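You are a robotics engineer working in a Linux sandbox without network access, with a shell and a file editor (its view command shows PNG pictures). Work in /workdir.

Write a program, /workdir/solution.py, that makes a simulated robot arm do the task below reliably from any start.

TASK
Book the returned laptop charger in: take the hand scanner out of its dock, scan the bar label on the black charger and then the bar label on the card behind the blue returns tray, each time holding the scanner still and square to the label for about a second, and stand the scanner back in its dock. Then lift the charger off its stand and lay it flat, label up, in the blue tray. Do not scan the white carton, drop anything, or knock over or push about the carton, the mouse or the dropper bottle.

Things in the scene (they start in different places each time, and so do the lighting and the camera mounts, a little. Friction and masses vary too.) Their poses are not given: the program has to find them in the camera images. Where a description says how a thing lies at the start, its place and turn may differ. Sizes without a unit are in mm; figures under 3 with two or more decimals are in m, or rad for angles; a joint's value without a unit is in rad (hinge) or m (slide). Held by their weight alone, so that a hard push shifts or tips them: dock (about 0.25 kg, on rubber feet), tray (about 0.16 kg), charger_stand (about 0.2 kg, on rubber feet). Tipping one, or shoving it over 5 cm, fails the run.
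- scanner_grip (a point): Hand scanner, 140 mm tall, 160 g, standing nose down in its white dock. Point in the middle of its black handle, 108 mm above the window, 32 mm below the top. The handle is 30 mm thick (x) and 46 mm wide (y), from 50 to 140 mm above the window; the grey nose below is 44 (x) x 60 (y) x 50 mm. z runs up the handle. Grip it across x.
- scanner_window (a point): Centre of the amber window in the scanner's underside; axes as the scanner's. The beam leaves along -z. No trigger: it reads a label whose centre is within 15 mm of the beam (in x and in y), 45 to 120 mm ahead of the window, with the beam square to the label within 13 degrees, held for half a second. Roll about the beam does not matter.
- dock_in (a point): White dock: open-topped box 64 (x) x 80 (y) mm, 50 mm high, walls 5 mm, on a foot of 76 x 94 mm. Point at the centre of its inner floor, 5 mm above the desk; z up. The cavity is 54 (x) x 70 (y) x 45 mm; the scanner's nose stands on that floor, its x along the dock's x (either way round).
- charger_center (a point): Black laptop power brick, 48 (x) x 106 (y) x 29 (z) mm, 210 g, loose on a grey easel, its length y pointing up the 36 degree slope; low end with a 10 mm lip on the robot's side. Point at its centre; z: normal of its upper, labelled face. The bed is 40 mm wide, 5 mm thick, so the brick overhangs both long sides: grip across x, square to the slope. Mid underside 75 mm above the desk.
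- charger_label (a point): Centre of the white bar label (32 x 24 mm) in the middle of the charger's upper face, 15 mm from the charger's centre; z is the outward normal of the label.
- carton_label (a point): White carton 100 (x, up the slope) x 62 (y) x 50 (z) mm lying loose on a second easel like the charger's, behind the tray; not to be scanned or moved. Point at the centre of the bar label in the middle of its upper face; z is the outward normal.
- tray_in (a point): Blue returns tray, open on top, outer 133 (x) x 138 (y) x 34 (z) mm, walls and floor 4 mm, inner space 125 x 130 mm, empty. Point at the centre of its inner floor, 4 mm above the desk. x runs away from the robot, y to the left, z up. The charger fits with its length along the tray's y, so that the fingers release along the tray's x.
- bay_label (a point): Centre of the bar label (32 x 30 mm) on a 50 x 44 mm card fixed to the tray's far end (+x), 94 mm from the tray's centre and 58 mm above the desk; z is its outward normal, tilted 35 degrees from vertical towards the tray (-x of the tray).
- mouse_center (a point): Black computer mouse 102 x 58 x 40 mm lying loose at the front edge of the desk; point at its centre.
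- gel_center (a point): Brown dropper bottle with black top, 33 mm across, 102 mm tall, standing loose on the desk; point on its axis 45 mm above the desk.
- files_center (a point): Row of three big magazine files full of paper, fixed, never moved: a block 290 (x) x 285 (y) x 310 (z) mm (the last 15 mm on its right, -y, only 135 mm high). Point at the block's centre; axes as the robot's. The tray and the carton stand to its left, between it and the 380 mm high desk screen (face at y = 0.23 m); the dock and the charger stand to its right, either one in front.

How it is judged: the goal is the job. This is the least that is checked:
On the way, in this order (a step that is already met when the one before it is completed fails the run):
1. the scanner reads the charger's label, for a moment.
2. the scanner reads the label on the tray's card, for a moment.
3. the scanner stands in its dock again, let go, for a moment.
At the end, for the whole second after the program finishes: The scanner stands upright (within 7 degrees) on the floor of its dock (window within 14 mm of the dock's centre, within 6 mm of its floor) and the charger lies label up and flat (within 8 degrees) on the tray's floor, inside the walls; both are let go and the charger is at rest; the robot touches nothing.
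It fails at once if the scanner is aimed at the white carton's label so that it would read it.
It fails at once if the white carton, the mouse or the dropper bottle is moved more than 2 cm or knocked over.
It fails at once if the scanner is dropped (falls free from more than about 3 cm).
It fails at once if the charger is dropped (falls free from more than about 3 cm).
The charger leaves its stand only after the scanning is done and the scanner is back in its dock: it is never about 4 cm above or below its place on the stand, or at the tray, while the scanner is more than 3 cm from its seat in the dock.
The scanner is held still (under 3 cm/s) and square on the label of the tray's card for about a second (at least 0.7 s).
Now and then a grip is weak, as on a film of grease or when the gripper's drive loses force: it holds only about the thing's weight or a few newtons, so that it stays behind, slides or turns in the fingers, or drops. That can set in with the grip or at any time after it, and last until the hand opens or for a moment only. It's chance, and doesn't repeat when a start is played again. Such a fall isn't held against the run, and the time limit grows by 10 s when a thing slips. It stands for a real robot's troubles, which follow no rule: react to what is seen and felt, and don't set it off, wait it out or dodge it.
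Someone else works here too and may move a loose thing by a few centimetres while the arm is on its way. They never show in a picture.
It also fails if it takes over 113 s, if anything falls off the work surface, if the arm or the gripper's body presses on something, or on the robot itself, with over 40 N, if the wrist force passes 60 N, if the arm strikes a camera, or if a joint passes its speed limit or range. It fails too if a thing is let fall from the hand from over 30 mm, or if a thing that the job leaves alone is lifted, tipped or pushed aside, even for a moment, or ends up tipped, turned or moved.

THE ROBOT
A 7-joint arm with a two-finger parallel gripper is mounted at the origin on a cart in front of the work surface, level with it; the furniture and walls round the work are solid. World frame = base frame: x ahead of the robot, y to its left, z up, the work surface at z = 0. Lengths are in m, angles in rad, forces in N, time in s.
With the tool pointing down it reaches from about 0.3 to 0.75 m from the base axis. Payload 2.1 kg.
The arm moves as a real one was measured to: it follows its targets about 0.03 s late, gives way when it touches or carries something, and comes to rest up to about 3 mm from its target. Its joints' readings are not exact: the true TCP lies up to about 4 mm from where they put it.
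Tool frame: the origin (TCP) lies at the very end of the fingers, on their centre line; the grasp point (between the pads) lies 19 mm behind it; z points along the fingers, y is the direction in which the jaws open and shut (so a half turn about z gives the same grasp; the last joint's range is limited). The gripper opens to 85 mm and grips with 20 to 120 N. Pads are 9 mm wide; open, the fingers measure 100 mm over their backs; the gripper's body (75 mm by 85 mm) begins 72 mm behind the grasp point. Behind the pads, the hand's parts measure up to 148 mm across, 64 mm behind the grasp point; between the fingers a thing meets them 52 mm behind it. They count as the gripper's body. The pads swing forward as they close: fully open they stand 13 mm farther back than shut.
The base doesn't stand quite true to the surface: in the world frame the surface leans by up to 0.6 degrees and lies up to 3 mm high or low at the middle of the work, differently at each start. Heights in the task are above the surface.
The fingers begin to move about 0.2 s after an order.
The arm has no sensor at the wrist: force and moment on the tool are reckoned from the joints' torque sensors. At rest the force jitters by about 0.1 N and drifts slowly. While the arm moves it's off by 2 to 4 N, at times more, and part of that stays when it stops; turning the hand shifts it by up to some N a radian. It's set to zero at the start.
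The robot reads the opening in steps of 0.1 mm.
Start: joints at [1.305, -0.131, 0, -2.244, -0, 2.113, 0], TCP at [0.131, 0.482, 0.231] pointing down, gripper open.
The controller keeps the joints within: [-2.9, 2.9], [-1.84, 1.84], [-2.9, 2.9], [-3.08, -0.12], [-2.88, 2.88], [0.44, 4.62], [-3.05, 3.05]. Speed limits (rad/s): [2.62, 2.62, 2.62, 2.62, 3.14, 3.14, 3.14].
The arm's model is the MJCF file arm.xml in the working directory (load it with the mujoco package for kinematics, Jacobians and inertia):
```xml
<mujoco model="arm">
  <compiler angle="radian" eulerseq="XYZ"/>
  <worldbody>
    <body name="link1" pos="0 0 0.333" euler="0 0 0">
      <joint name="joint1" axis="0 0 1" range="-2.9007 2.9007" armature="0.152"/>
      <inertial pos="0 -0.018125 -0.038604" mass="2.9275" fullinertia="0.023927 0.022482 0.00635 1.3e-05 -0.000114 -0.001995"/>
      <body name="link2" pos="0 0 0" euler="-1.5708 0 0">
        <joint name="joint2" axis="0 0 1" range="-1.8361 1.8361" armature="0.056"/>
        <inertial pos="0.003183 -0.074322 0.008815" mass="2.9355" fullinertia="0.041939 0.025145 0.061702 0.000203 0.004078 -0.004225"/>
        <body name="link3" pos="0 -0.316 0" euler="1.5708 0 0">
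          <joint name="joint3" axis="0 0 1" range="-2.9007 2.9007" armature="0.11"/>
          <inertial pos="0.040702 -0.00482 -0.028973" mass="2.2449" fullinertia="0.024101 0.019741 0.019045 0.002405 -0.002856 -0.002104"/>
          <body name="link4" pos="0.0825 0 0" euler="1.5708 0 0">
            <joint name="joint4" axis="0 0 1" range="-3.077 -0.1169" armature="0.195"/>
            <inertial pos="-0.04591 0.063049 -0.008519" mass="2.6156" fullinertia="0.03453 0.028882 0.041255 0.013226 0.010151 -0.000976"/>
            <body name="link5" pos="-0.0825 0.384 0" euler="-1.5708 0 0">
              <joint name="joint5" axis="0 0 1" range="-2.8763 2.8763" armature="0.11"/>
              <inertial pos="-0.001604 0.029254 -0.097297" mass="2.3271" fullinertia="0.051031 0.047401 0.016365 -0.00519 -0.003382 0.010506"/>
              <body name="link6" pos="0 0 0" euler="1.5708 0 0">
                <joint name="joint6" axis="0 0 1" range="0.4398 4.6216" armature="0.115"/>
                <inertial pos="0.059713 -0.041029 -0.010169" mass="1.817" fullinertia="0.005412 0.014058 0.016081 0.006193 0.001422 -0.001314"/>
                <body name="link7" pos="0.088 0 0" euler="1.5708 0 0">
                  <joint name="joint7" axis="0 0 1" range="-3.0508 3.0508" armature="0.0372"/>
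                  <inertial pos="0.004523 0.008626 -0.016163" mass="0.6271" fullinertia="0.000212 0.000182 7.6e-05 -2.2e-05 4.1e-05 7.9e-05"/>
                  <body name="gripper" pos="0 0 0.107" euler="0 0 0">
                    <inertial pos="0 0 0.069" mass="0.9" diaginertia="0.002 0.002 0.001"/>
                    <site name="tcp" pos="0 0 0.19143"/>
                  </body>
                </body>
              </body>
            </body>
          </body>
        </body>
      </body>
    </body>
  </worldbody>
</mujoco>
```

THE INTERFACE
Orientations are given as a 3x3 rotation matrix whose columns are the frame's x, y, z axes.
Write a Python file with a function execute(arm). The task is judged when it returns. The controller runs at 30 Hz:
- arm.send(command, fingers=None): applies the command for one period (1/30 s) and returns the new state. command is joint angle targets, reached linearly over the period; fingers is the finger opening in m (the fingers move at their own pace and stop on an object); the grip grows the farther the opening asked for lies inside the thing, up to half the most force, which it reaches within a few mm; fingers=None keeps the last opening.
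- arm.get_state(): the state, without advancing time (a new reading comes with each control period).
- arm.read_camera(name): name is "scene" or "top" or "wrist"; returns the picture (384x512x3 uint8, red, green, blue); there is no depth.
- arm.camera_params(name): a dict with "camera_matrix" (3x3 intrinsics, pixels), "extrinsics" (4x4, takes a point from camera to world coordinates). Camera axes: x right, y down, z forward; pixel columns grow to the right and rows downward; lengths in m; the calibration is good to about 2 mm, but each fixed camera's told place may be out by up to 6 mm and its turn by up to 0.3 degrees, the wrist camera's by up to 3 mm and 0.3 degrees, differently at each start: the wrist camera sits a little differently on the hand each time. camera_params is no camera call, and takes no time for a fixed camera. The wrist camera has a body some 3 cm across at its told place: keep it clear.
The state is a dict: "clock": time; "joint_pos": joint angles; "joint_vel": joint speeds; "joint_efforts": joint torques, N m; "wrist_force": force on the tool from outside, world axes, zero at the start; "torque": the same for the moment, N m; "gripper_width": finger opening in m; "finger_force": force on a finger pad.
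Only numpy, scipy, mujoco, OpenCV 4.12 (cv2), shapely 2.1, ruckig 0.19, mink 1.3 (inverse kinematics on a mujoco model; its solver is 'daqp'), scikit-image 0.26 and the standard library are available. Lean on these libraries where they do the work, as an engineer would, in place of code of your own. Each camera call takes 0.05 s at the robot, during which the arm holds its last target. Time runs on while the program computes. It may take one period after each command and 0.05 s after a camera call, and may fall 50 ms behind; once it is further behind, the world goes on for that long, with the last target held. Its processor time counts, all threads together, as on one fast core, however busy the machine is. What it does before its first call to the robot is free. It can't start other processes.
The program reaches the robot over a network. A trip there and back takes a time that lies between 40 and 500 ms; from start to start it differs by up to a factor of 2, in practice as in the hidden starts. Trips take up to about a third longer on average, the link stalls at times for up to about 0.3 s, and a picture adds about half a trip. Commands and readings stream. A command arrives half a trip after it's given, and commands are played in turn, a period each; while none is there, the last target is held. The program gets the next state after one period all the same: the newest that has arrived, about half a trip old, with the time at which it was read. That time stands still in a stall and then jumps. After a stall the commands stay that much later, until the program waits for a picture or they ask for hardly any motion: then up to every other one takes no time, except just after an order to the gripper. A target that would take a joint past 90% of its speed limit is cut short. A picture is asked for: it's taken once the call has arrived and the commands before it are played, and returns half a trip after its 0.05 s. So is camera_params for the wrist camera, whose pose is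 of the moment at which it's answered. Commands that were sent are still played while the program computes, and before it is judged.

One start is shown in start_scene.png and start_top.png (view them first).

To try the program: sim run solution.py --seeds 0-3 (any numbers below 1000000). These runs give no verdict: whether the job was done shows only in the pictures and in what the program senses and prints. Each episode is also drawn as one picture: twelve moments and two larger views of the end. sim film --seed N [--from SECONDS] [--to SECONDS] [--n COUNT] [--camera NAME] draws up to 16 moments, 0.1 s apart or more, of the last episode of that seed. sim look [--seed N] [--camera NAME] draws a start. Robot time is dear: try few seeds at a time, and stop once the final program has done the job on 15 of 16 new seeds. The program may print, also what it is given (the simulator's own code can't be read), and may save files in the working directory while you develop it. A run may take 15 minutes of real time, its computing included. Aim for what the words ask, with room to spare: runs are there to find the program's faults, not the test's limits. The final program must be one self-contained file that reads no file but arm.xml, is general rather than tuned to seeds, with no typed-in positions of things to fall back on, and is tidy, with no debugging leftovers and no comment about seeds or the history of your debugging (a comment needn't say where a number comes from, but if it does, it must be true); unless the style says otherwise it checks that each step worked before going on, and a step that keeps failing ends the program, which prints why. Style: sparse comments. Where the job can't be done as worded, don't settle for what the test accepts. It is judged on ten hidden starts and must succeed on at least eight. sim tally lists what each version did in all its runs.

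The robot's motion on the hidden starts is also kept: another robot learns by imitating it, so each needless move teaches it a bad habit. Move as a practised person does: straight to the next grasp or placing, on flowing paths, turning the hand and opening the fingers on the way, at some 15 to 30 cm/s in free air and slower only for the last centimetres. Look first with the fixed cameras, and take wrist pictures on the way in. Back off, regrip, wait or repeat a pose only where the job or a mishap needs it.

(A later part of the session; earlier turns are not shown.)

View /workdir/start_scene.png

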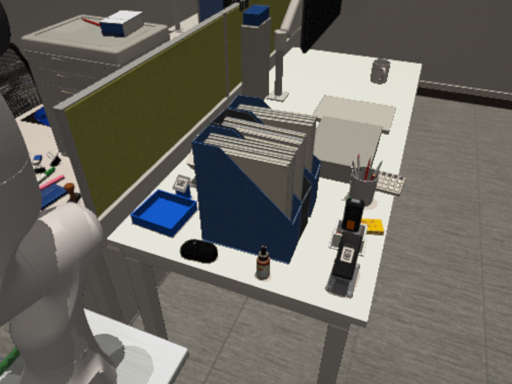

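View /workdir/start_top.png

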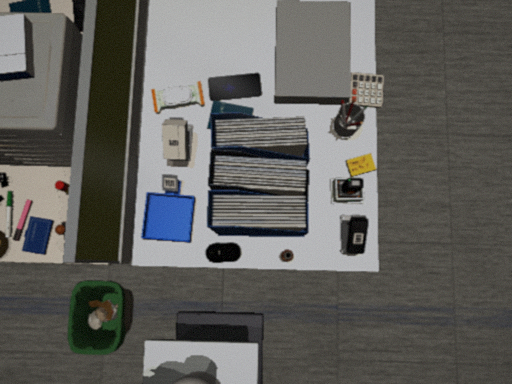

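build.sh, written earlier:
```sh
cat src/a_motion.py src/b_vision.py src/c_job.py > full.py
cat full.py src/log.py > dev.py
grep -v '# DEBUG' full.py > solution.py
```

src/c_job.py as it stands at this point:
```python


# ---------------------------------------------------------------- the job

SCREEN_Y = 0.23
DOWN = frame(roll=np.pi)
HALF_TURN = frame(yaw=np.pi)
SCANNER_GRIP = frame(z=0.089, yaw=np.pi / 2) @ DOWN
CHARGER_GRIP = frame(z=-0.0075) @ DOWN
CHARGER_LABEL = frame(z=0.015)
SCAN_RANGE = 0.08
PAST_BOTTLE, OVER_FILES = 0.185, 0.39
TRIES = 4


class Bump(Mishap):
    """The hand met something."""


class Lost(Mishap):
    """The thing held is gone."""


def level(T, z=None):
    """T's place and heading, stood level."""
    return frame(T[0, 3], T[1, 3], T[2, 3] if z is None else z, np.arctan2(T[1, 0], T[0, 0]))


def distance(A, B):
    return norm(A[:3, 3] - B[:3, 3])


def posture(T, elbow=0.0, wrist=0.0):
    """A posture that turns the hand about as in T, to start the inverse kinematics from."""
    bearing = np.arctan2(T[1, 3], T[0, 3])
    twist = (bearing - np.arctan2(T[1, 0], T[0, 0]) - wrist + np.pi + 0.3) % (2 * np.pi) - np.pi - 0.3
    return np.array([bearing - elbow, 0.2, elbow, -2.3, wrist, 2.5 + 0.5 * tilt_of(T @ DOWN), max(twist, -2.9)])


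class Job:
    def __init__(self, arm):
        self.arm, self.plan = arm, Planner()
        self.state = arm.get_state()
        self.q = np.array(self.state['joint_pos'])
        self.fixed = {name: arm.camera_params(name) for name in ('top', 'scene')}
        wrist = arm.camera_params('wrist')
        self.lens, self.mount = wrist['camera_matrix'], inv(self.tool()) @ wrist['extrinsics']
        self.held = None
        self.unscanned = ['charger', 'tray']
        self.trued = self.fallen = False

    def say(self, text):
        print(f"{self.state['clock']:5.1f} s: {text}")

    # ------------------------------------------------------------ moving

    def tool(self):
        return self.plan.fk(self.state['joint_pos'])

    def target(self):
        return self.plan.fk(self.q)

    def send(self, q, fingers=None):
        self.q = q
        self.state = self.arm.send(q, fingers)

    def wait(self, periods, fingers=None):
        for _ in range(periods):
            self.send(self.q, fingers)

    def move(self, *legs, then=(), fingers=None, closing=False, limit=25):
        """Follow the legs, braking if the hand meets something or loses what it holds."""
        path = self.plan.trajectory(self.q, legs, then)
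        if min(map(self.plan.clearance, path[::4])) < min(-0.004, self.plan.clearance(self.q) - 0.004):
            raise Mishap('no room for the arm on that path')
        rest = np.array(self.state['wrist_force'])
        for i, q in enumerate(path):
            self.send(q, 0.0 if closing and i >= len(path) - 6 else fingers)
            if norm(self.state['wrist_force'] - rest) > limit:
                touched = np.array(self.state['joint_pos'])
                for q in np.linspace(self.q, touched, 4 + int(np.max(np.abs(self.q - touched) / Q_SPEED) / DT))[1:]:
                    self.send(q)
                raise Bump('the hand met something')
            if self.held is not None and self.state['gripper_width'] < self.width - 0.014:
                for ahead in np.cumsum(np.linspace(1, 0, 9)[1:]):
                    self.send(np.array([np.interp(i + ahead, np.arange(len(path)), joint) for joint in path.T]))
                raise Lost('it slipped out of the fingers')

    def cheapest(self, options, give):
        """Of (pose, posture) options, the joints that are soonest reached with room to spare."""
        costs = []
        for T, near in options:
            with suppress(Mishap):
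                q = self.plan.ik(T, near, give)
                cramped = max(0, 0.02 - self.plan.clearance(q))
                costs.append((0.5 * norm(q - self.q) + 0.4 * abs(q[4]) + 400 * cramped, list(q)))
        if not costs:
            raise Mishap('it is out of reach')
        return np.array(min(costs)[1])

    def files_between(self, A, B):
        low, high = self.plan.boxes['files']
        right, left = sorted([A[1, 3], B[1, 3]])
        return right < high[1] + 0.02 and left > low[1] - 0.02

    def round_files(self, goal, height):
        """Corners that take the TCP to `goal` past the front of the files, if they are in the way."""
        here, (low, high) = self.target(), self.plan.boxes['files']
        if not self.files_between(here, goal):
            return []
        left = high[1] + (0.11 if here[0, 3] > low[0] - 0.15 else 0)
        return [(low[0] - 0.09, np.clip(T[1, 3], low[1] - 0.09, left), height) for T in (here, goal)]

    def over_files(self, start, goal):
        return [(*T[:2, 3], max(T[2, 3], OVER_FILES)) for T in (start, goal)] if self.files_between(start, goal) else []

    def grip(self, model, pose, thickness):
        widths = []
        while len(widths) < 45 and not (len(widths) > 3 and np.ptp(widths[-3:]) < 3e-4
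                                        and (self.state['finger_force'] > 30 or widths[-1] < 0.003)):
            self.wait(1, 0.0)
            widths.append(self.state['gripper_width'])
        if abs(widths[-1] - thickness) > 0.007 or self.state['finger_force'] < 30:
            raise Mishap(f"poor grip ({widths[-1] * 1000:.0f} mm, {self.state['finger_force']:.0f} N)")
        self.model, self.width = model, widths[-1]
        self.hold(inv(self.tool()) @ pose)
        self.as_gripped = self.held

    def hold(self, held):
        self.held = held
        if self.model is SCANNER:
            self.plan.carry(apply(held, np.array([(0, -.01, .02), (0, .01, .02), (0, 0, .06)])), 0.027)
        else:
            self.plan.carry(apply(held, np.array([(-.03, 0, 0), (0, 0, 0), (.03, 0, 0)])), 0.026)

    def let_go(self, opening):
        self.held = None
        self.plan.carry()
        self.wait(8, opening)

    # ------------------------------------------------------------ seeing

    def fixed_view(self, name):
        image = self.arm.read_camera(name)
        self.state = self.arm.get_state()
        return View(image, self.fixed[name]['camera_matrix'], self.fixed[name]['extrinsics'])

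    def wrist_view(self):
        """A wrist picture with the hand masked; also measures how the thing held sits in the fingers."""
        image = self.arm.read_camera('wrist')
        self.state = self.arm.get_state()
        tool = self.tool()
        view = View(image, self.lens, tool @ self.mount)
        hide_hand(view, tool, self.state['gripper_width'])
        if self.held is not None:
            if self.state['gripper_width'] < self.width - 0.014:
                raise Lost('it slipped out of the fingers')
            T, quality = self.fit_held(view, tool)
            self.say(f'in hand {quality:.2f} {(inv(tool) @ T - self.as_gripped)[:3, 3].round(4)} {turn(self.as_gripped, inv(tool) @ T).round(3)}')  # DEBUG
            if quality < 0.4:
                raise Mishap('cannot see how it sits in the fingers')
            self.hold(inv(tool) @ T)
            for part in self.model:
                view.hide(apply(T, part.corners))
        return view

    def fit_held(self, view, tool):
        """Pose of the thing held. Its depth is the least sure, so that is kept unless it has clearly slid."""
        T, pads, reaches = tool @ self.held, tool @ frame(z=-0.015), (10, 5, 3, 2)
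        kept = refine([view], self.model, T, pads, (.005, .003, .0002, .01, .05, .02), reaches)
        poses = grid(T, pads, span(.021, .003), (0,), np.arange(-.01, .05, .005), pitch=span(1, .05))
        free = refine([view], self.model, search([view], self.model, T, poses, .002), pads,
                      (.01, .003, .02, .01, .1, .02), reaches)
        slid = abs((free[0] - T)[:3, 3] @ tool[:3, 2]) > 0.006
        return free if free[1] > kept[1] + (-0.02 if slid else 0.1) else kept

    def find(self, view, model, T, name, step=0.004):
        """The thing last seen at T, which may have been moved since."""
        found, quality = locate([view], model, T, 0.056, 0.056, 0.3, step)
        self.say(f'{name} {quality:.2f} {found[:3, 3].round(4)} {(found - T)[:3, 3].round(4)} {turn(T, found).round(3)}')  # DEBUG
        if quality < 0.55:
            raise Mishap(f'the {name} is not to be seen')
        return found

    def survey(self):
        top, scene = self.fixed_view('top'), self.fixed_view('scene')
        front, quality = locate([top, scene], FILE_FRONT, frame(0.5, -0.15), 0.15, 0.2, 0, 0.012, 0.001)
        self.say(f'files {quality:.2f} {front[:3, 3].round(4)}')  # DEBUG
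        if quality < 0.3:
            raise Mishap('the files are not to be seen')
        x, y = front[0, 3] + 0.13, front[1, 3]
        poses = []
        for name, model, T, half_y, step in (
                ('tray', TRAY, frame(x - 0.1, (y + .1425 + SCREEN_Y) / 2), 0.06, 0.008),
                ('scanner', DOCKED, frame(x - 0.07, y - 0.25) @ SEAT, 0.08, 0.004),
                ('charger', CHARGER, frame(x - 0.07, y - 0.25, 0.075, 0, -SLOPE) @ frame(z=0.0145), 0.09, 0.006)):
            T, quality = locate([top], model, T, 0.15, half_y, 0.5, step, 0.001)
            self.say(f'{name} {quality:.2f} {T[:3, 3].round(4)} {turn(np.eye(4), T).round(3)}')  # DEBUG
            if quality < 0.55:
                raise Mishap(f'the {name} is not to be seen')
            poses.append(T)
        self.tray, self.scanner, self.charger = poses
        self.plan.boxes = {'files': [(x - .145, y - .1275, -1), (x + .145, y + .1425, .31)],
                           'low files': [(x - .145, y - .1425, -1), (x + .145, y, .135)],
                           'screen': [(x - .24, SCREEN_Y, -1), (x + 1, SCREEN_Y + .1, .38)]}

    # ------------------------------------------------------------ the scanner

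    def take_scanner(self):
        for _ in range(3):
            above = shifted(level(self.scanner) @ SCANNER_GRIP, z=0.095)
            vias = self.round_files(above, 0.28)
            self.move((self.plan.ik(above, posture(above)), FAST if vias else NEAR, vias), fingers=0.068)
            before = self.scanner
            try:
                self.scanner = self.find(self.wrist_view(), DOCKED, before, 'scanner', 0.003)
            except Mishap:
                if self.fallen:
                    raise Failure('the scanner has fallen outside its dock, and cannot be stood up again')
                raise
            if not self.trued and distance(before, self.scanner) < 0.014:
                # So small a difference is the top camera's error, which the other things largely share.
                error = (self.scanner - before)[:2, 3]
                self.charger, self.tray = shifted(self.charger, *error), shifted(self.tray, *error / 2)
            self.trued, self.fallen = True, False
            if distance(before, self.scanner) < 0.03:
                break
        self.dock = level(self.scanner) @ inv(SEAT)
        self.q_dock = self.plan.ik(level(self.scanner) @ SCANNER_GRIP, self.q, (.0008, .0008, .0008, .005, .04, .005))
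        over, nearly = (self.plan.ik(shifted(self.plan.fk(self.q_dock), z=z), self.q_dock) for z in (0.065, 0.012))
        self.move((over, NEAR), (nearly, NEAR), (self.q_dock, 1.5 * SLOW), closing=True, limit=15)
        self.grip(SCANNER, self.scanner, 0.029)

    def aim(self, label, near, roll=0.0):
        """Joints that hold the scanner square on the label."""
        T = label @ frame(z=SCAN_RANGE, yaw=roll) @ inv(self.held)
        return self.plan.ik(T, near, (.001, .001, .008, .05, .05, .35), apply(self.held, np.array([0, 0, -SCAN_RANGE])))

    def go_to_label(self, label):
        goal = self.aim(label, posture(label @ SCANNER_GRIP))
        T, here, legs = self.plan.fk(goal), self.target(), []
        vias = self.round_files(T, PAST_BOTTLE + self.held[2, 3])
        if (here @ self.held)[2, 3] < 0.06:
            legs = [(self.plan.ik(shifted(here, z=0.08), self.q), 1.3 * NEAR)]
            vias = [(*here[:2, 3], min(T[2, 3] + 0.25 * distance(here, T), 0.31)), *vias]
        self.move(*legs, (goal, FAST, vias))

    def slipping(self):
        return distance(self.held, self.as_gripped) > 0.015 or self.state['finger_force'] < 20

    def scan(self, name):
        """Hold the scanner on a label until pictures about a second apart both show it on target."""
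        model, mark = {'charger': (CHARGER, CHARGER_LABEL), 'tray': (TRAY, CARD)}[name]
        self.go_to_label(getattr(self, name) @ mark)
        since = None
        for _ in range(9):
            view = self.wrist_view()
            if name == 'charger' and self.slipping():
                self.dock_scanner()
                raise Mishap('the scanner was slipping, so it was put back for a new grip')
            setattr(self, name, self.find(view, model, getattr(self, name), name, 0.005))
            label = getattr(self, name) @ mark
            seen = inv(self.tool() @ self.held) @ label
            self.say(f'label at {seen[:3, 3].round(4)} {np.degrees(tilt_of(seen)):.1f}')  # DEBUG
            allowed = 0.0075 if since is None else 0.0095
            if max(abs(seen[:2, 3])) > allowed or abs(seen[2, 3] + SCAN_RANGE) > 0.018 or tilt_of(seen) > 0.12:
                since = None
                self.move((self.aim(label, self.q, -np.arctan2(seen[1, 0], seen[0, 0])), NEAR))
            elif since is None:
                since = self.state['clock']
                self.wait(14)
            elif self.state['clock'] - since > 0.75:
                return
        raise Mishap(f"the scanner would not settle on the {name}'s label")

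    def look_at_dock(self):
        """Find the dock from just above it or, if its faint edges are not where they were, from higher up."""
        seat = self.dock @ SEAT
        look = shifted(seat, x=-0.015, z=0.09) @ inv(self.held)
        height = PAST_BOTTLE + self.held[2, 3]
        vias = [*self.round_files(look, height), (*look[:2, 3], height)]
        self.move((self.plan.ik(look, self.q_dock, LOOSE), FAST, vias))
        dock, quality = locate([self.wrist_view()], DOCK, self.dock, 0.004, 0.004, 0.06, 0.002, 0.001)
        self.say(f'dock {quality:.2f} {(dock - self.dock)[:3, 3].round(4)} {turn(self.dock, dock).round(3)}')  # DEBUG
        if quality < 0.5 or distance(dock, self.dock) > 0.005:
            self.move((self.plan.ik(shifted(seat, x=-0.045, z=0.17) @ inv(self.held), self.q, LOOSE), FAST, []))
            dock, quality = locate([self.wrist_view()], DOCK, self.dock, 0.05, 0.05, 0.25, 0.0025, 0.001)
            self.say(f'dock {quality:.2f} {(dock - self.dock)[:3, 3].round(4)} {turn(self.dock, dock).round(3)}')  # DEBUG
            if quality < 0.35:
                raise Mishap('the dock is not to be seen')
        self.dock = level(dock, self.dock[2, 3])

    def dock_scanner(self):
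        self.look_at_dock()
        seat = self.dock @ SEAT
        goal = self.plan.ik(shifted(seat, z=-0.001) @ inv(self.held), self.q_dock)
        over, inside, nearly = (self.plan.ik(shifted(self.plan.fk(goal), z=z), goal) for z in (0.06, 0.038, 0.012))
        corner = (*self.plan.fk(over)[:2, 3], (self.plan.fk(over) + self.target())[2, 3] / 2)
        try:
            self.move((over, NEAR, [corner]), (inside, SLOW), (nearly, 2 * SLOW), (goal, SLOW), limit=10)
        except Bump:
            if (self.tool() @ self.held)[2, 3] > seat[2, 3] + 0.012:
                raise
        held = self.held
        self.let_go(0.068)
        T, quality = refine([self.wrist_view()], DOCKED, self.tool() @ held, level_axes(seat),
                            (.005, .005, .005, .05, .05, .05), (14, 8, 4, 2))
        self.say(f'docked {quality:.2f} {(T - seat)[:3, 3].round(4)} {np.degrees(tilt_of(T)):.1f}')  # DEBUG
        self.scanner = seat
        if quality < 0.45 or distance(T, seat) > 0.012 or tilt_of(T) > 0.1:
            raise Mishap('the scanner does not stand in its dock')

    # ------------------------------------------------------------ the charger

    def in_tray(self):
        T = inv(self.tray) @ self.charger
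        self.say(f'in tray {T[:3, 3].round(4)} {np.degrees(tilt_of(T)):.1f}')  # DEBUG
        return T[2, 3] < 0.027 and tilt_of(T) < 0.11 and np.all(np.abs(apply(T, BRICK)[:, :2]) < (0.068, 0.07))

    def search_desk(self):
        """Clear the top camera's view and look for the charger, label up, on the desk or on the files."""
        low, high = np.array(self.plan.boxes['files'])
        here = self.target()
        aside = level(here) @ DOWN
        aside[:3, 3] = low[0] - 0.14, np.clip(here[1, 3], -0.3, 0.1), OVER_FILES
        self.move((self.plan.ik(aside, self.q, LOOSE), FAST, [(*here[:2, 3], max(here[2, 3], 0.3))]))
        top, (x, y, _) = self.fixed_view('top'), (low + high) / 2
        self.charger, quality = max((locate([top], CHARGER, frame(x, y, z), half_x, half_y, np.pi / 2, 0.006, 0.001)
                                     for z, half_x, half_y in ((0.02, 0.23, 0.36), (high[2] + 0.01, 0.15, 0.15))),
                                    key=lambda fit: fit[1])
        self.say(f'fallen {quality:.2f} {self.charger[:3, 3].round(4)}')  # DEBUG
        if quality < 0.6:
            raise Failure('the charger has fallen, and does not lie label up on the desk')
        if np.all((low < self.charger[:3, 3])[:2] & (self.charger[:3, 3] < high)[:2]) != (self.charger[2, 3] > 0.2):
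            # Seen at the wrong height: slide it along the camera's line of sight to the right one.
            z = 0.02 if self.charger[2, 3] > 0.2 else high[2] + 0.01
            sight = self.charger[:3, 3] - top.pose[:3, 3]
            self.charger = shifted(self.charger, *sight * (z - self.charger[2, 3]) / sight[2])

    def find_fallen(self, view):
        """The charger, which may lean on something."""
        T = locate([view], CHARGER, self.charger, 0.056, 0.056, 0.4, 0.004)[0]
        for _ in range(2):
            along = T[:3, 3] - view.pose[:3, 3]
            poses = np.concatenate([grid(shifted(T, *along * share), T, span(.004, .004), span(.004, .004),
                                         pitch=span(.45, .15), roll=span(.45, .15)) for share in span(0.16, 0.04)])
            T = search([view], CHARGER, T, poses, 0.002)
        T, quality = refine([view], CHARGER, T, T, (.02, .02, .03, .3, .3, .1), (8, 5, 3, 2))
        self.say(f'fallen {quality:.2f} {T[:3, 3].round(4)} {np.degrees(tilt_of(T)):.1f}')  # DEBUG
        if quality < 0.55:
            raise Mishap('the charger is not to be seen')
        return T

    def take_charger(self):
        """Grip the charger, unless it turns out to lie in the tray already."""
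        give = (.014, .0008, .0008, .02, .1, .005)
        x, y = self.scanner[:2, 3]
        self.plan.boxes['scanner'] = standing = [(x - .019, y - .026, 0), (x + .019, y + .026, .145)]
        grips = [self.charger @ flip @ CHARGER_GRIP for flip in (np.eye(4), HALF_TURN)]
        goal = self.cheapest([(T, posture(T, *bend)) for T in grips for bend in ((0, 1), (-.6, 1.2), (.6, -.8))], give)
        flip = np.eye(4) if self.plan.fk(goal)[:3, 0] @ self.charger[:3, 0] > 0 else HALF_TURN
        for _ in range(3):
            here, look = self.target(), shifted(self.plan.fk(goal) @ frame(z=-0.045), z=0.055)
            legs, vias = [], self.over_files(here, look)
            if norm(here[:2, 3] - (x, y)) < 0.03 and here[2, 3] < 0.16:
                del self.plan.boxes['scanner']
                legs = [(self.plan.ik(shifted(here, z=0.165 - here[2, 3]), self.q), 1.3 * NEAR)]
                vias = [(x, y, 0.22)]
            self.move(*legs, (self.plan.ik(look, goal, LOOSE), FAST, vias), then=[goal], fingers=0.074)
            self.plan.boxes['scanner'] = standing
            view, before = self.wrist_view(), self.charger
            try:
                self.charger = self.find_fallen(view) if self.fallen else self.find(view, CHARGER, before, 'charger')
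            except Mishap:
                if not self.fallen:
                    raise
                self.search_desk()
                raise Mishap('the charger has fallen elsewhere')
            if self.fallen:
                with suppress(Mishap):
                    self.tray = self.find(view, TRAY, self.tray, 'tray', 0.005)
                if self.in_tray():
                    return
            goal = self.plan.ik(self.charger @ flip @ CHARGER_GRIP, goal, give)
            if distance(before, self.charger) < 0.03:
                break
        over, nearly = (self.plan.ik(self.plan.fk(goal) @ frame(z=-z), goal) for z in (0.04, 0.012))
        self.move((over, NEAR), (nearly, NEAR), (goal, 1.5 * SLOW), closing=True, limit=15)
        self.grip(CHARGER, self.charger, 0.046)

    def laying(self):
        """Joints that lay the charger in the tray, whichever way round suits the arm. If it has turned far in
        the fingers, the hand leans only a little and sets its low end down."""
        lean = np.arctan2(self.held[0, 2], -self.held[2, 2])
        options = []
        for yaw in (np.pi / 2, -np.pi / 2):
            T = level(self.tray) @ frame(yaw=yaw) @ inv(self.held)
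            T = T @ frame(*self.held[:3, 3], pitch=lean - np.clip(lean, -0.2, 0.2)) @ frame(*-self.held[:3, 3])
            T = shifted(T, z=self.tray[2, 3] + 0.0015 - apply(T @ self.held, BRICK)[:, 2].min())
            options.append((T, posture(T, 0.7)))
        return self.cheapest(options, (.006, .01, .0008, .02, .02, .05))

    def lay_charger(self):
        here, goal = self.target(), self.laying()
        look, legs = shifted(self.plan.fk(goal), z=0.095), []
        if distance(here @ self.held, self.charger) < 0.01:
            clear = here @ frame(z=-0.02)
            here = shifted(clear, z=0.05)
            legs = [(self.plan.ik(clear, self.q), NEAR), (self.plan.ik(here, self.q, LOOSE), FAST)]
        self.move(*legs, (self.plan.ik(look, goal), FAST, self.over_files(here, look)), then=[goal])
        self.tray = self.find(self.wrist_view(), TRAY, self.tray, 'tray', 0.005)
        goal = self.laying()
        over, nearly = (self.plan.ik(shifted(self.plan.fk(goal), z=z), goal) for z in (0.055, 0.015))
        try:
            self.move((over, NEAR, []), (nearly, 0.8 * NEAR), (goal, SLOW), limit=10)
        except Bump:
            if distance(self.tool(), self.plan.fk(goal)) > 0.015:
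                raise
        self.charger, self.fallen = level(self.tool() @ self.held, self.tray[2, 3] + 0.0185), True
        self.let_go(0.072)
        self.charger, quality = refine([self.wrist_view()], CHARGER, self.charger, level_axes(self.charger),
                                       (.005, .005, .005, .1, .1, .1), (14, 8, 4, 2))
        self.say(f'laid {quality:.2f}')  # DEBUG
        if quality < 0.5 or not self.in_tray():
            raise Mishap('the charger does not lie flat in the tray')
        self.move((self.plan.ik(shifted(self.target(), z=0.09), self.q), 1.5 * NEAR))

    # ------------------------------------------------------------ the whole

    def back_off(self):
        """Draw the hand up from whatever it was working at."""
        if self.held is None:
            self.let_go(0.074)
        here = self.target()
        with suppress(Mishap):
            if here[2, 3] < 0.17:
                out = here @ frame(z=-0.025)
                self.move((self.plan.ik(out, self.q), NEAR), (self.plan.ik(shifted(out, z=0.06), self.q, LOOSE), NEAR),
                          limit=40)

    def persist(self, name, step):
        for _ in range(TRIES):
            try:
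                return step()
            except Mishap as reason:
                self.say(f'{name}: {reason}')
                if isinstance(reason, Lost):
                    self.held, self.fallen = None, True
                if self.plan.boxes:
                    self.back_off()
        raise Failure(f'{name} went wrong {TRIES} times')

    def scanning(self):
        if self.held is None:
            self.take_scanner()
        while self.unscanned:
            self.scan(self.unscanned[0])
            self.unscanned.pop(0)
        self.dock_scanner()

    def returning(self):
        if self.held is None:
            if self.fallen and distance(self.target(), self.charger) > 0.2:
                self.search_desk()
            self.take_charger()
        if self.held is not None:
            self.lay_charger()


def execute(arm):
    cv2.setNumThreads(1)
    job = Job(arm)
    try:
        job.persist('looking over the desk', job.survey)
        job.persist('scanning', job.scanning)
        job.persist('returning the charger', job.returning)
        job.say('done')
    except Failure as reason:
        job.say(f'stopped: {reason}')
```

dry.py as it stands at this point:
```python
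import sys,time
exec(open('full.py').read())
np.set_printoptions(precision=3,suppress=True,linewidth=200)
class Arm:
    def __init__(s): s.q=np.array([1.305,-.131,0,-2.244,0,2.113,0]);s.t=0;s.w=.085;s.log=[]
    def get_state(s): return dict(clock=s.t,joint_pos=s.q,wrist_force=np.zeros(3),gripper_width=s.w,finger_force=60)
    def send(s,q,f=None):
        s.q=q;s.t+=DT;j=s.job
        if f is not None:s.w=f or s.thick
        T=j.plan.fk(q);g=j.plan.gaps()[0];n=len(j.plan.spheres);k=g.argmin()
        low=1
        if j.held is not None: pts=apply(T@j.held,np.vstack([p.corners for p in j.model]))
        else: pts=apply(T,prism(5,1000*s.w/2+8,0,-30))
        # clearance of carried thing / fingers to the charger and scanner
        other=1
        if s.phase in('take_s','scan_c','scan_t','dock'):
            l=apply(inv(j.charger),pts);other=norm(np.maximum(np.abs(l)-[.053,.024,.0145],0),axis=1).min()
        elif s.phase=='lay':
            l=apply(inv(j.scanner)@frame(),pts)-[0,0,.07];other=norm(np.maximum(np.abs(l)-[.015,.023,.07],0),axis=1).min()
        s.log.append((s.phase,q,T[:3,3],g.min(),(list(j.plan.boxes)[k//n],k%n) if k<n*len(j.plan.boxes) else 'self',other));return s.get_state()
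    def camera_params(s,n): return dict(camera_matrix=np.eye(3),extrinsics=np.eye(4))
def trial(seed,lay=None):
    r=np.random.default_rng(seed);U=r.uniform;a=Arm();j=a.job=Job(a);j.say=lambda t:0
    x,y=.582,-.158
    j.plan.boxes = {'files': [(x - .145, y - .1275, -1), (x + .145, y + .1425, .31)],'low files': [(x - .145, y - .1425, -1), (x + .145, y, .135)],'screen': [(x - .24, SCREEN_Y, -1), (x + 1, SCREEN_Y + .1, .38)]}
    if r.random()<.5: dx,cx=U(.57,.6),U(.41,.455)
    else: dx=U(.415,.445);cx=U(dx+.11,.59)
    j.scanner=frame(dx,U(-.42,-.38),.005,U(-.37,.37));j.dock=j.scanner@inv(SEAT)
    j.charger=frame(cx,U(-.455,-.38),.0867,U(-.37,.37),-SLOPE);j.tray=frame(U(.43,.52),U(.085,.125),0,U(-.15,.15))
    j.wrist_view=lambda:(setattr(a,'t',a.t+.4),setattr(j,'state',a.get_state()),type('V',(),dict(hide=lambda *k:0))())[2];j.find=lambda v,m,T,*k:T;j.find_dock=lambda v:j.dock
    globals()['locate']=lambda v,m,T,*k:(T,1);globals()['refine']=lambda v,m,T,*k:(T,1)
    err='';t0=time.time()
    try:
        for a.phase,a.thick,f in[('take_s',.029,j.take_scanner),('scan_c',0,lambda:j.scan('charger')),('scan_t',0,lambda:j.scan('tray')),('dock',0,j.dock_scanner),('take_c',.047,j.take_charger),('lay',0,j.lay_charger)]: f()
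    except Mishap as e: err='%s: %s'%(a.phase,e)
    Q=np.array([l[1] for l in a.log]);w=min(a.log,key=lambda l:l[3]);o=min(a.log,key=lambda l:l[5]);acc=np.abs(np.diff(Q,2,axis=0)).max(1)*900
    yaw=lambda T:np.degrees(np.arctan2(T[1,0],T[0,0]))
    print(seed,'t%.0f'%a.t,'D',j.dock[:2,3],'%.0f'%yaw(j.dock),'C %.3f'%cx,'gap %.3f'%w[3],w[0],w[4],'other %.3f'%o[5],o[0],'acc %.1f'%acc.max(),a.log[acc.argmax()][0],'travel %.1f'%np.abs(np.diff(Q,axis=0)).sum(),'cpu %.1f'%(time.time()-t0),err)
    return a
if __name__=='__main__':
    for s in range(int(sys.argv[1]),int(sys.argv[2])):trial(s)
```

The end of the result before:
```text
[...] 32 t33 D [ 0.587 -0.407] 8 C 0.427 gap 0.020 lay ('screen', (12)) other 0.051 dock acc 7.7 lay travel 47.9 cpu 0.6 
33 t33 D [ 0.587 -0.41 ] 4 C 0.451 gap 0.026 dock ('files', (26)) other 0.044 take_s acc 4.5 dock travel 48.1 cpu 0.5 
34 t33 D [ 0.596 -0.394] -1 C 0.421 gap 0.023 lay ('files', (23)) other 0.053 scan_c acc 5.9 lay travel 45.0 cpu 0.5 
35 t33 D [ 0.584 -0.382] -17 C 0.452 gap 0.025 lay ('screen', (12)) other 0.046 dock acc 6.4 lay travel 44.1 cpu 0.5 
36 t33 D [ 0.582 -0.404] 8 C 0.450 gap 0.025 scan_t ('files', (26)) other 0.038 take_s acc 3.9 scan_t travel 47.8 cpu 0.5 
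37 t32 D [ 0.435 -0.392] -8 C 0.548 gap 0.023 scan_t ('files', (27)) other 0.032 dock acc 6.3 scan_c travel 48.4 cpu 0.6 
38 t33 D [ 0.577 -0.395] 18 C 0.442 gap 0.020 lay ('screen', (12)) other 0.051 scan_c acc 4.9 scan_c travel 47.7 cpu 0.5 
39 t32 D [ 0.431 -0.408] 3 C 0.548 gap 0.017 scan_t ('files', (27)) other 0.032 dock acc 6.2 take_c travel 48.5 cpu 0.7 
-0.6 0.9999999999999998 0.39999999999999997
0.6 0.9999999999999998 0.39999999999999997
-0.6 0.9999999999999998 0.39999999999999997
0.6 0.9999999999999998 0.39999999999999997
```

```bash
cd /workdir; python - <<'E'
s=open('src/c_job.py').read()
s=s.replace("pitch=lean - np.clip(lean, -0.2, 0.2))","pitch=np.clip(lean, -0.2, 0.2) - lean)")
s=s.replace('''                if not self.fallen:
                    raise
                self.search_desk()
                raise Mishap('the charger has fallen elsewhere')
''','''                self.astray = self.fallen
                raise
''')
s=s.replace('''            if self.fallen and distance(self.target(), self.charger) > 0.2:
                self.search_desk()
''','''            if self.astray:
                self.search_desk()
''')
s=s.replace('''                    self.held, self.fallen = None, True
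''','''                    self.held, self.fallen = None, True
                    self.astray = self.model is CHARGER and distance(self.tool(), self.charger) > 0.12
''')
s=s.replace("self.trued = self.fallen = False","self.trued = self.fallen = self.astray = False")
s=s.replace("        if quality < 0.6:\n            raise Failure('the charger has fallen, and does not lie label up on the desk')\n","        if quality < 0.6:\n            raise Failure('the charger has fallen, and does not lie label up on the desk')\n        self.astray = False\n")
s=s.replace('''            setattr(self, name, self.find(view, model, getattr(self, name), name, 0.005))
''','''            try:
                setattr(self, name, self.find(view, model, getattr(self, name), name, 0.005))
            except Mishap:
                # The scanner may hide it: look past it from the side.
                self.move((self.aim(getattr(self, name) @ mark @ frame(-0.05, 0, 0.04), self.q), NEAR))
                setattr(self, name, self.find(self.wrist_view(), model, getattr(self, name), name, 0.005))
''')
open('src/c_job.py','w').write(s)
s=open('dry.py').read()
s=s.replace("elif s.phase=='lay':","elif s.phase=='lay' or (s.phase=='take_c' and norm(T[:2,3]-j.scanner[:2,3])>.012):\n            d=j.plan.data;sp=j.plan.spheres[16:24];B=sp[:,0].astype(int);PP=d.xpos[B]+np.einsum('nij,nj->ni',d.xmat[B].reshape(-1,3,3),sp[:,1:4]);o2=(norm(np.maximum(np.abs(apply(inv(j.scanner),PP)-[0,0,.07])-[.015,.023,.07],0),axis=1)-sp[:,4]).min()").replace("[.015,.023,.07],0),axis=1).min()\n        s.log","[.015,.023,.07],0),axis=1).min();other=min(other,o2)\n        s.log")
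open('dry.py','w').write(s)
E
sh build.sh; export OMP_NUM_THREADS=1; python dry.py 0 40 | sed 's/np.int64//' | grep -o 'other.*' | sort | head -5
sim run dev.py --seeds 9-16 > o.txt; grep -v 'label at\|in hand 0.[789]\|tray 0.[89]\|charger [01].[09]\|drawn' o.txt | cut -c1-200
```

```text
other 0.020 take_c acc 6.2 scan_c travel 38.9 cpu 0.6 
other 0.021 take_c acc 7.3 lay travel 50.0 cpu 0.7 
other 0.024 take_c acc 7.8 lay travel 45.7 cpu 0.5 
other 0.025 take_c acc 7.4 lay travel 40.6 cpu 0.5 
other 0.025 take_c acc 9.1 lay travel 43.3 cpu 0.6 
seed 9: ran (40.58 s, 1.31 s of it while the program computed)
  peaks (forces smoothed over 0.04 s; joint_speed as a share of its limit): {'wrist_N': 5.01, 'joint_speed': 0.6}; upsets: ['tray was moved 22 mm at 35.1 s']
  printed:
      0.6 s: files 0.71 [ 0.46   -0.1502  0.001 ]
      0.6 s: scanner 0.98 [ 0.4251 -0.4066  0.005 ] [ 0.    -0.001  0.317]
      5.3 s: scanner 0.71 [ 0.4176 -0.4118  0.0051] [-0.0075 -0.0052  0.0001] [-0.001  0.001 -0.033]
      8.6 s: scanning: it slipped out of the fingers
      9.7 s: scanner 0.71 [ 0.4139 -0.416   0.0082] [-0.0037 -0.0042  0.0032] [-0.001  0.001 -0.006]
     13.6 s: charger 0.88 [ 0.5561 -0.4219  0.0847] [ 0.0044  0.0021 -0.002 ] [ 0.    -0.    -0.008]
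     14.5 s: charger 0.88 [ 0.556  -0.4217  0.0841] [-0.0001  0.0002 -0.0006] [ 0. -0. -0.]
     22.1 s: dock 0.77 [ 0.003   0.004  -0.0001] [ 0.     0.    -0.003]
     23.0 s: dock 0.70 [ 0.0026  0.0022 -0.0002] [0.    0.    0.008]
     26.5 s: docked 0.76 [ 0.0012 -0.0023 -0.0026] 2.1
     38.3 s: laid 0.86
     38.3 s: in tray [-0.0045  0.0009  0.0156] 2.3
     39.1 s: done
    log data/run_220109102.pkl
seed 10: ran (37.08 s, 1.02 s of it while the program computed)
  peaks (forces smoothed over 0.04 s; joint_speed as a share of its limit): {'wrist_N': 7.87, 'joint_speed': 0.47}
  printed:
      0.7 s: files 0.56 [ 0.4548 -0.156   0.0009]
      0.7 s: scanner 0.96 [ 0.5863 -0.4127  0.005 ] [-0.     0.     0.206]
      6.2 s: scanner 0.82 [ 0.5897 -0.4145  0.0025] [ 0.0035 -0.0018 -0.0025] [ 0.001 -0.     0.028]
     20.2 s: dock 0.90 [-0.0007 -0.0004 -0.0001] [ 0.    -0.    -0.002]
     22.9 s: docked 0.82 [ 0.0019 -0.0051  0.0018] 2.1
     34.8 s: laid 0.85
     34.8 s: in tray [-0.0021  0.0053  0.016 ] 1.2
     35.6 s: done
    log data/run_220088957.pkl
seed 11: ran (36.28 s, 1.12 s of it while the program computed)
  peaks (forces smoothed over 0.04 s; joint_speed as a share of its limit): {'wrist_N': 7.16, 'joint_speed': 0.56}
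  printed:
      0.7 s: files 0.88 [ 4.426e-01 -1.604e-01  1.000e-04]
      0.7 s: scanner 0.92 [ 0.5462 -0.3948  0.005 ] [ 0.    -0.    -0.274]
      6.0 s: scanner 0.78 [ 0.5557 -0.3934  0.0009] [ 0.0095  0.0014 -0.0041] [ 0.    -0.001  0.023]
     19.7 s: dock 0.81 [ 0.0017 -0.0011  0.0001] [-0.     0.    -0.014]
     22.4 s: docked 0.70 [-0.0009 -0.0037 -0.0012] 2.7
     34.0 s: laid 0.89
     34.0 s: in tray [-0.0003  0.0032  0.0147] 1.8
     34.8 s: done
    log data/run_220091135.pkl
seed 12: ran (36.95 s, 1.18 s of it while the program computed)
  peaks (forces smoothed over 0.04 s; joint_speed as a share of its limit): {'wrist_N': 4.82, 'joint_speed': 0.6}
  printed:
      1.0 s: files 0.83 [ 0.45   -0.1625  0.0012]
      1.0 s: scanner 0.97 [ 0.4754 -0.3835  0.005 ] [ 0.     0.    -0.287]
      6.1 s: scanner 0.79 [ 0.4786 -0.3898  0.0048] [ 0.0032 -0.0063 -0.0002] [-0.001 -0.001  0.066]
     19.7 s: dock 0.83 [ 0.0003  0.0012 -0.    ] [ 0.    -0.    -0.052]
     22.5 s: docked 0.77 [-0.0013 -0.0051  0.0015] 3.2
     34.6 s: laid 0.90
     34.6 s: in tray [0.     0.0021 0.0161] 1.2
     35.4 s: done
    log data/run_220090195.pkl
seed 13: ran (37.13 s, 1.01 s of it while the program computed)
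  peaks (forces smoothed over 0.04 s; joint_speed as a share of its limit): {'wrist_N': 5.47, 'joint_speed': 0.52}; upsets: ['tray was moved 32 mm at 14.1 s']
  printed:
      0.6 s: files 0.81 [ 0.4552 -0.1568  0.001 ]
      0.6 s: scanner 0.94 [ 0.5902 -0.4121  0.005 ] [0.    0.    0.232]
      5.8 s: scanner 0.88 [ 0.5855 -0.4165  0.0047] [-0.0047 -0.0044 -0.0004] [-0.     0.001  0.047]
     20.5 s: dock 0.91 [-0.0001  0.0016  0.0002] [-0.     0.    -0.009]
     23.3 s: docked 0.81 [ 0.002  -0.0048 -0.    ] 2.5
     34.9 s: laid 0.90
     34.9 s: in tray [-0.002   0.0024  0.0157] 1.4
     35.7 s: done
    log data/run_220131091.pkl
seed 14: ran (36.96 s, 1.08 s of it while the program computed)
  peaks (forces smoothed over 0.04 s; joint_speed as a share of its limit): {'wrist_N': 6.84, 'joint_speed': 0.61}
  printed:
      0.7 s: files 0.84 [ 0.449  -0.1529  0.0014]
      0.7 s: scanner 0.94 [ 0.5773 -0.3918  0.005 ] [-0.     0.     0.234]
      5.9 s: scanner 0.70 [ 0.5783 -0.3983  0.006 ] [ 0.001  -0.0065  0.001 ] [ 0.    -0.001  0.055]
     19.6 s: dock 0.90 [ 0.0019 -0.0008  0.    ] [-0.    -0.    -0.041]
     22.4 s: docked 0.76 [ 0.0021 -0.0052 -0.0011] 3.6
     34.2 s: laid 0.95
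     34.2 s: in tray [-0.0001  0.0008  0.0152] 1.0
     35.4 s: done
    log data/run_220131134.pkl
seed 15: ran (37.46 s, 1.23 s of it while the program computed)
  peaks (forces smoothed over 0.04 s; joint_speed as a share of its limit): {'wrist_N': 9.14, 'joint_speed': 0.62}
  printed:
      0.6 s: files 0.61 [ 4.483e-01 -1.661e-01  3.000e-04]
      0.6 s: scanner 0.92 [ 0.5854 -0.4115  0.005 ] [ 0.     0.    -0.124]
      5.9 s: scanner 0.78 [ 5.913e-01 -4.171e-01  4.000e-04] [ 0.0059 -0.0056 -0.0046] [ 0.    -0.001  0.032]
     20.0 s: dock 0.85 [-0.0006  0.     -0.0001] [ 0.001 -0.    -0.021]
     22.7 s: docked 0.73 [ 0.0006 -0.0019  0.0013] 1.1
     35.2 s: laid 0.96
     35.2 s: in tray [-0.0014 -0.0026  0.0156] 2.1
     36.0 s: done
    log data/run_220136752.pkl
seed 16: ran (37.79 s, 1.18 s of it while the program computed)
  peaks (forces smoothed over 0.04 s; joint_speed as a share of its limit): {'wrist_N': 5.74, 'joint_speed': 0.57}; upsets: ['tray was moved 20 mm at 13.8 s']
  printed:
      1.1 s: files 0.67 [ 0.4515 -0.1632  0.0015]
      1.1 s: scanner 0.98 [ 0.4207 -0.3973  0.005 ] [ 0.    -0.    -0.062]
      5.9 s: scanner 0.78 [ 0.4246 -0.3911  0.0083] [0.0039 0.0062 0.0033] [-0.001 -0.     0.017]
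     10.1 s: charger 0.85 [ 0.5659 -0.3958  0.0894] [ 0.0038 -0.0009  0.0028] [ 0.    -0.     0.028]
     11.1 s: charger 0.85 [ 0.5652 -0.3958  0.0899] [-0.0007  0.0001  0.0004] [ 0.    -0.     0.001]
     20.3 s: dock 0.81 [ 0.0006  0.0009 -0.    ] [0.   0.   0.03]
     23.1 s: docked 0.77 [ 0.0016 -0.0055  0.0018] 2.7
     35.5 s: laid 0.94
     35.5 s: in tray [-0.0014 -0.0012  0.017 ] 3.2
     36.2 s: done
    log data/run_220150190.pkl
8 run
```

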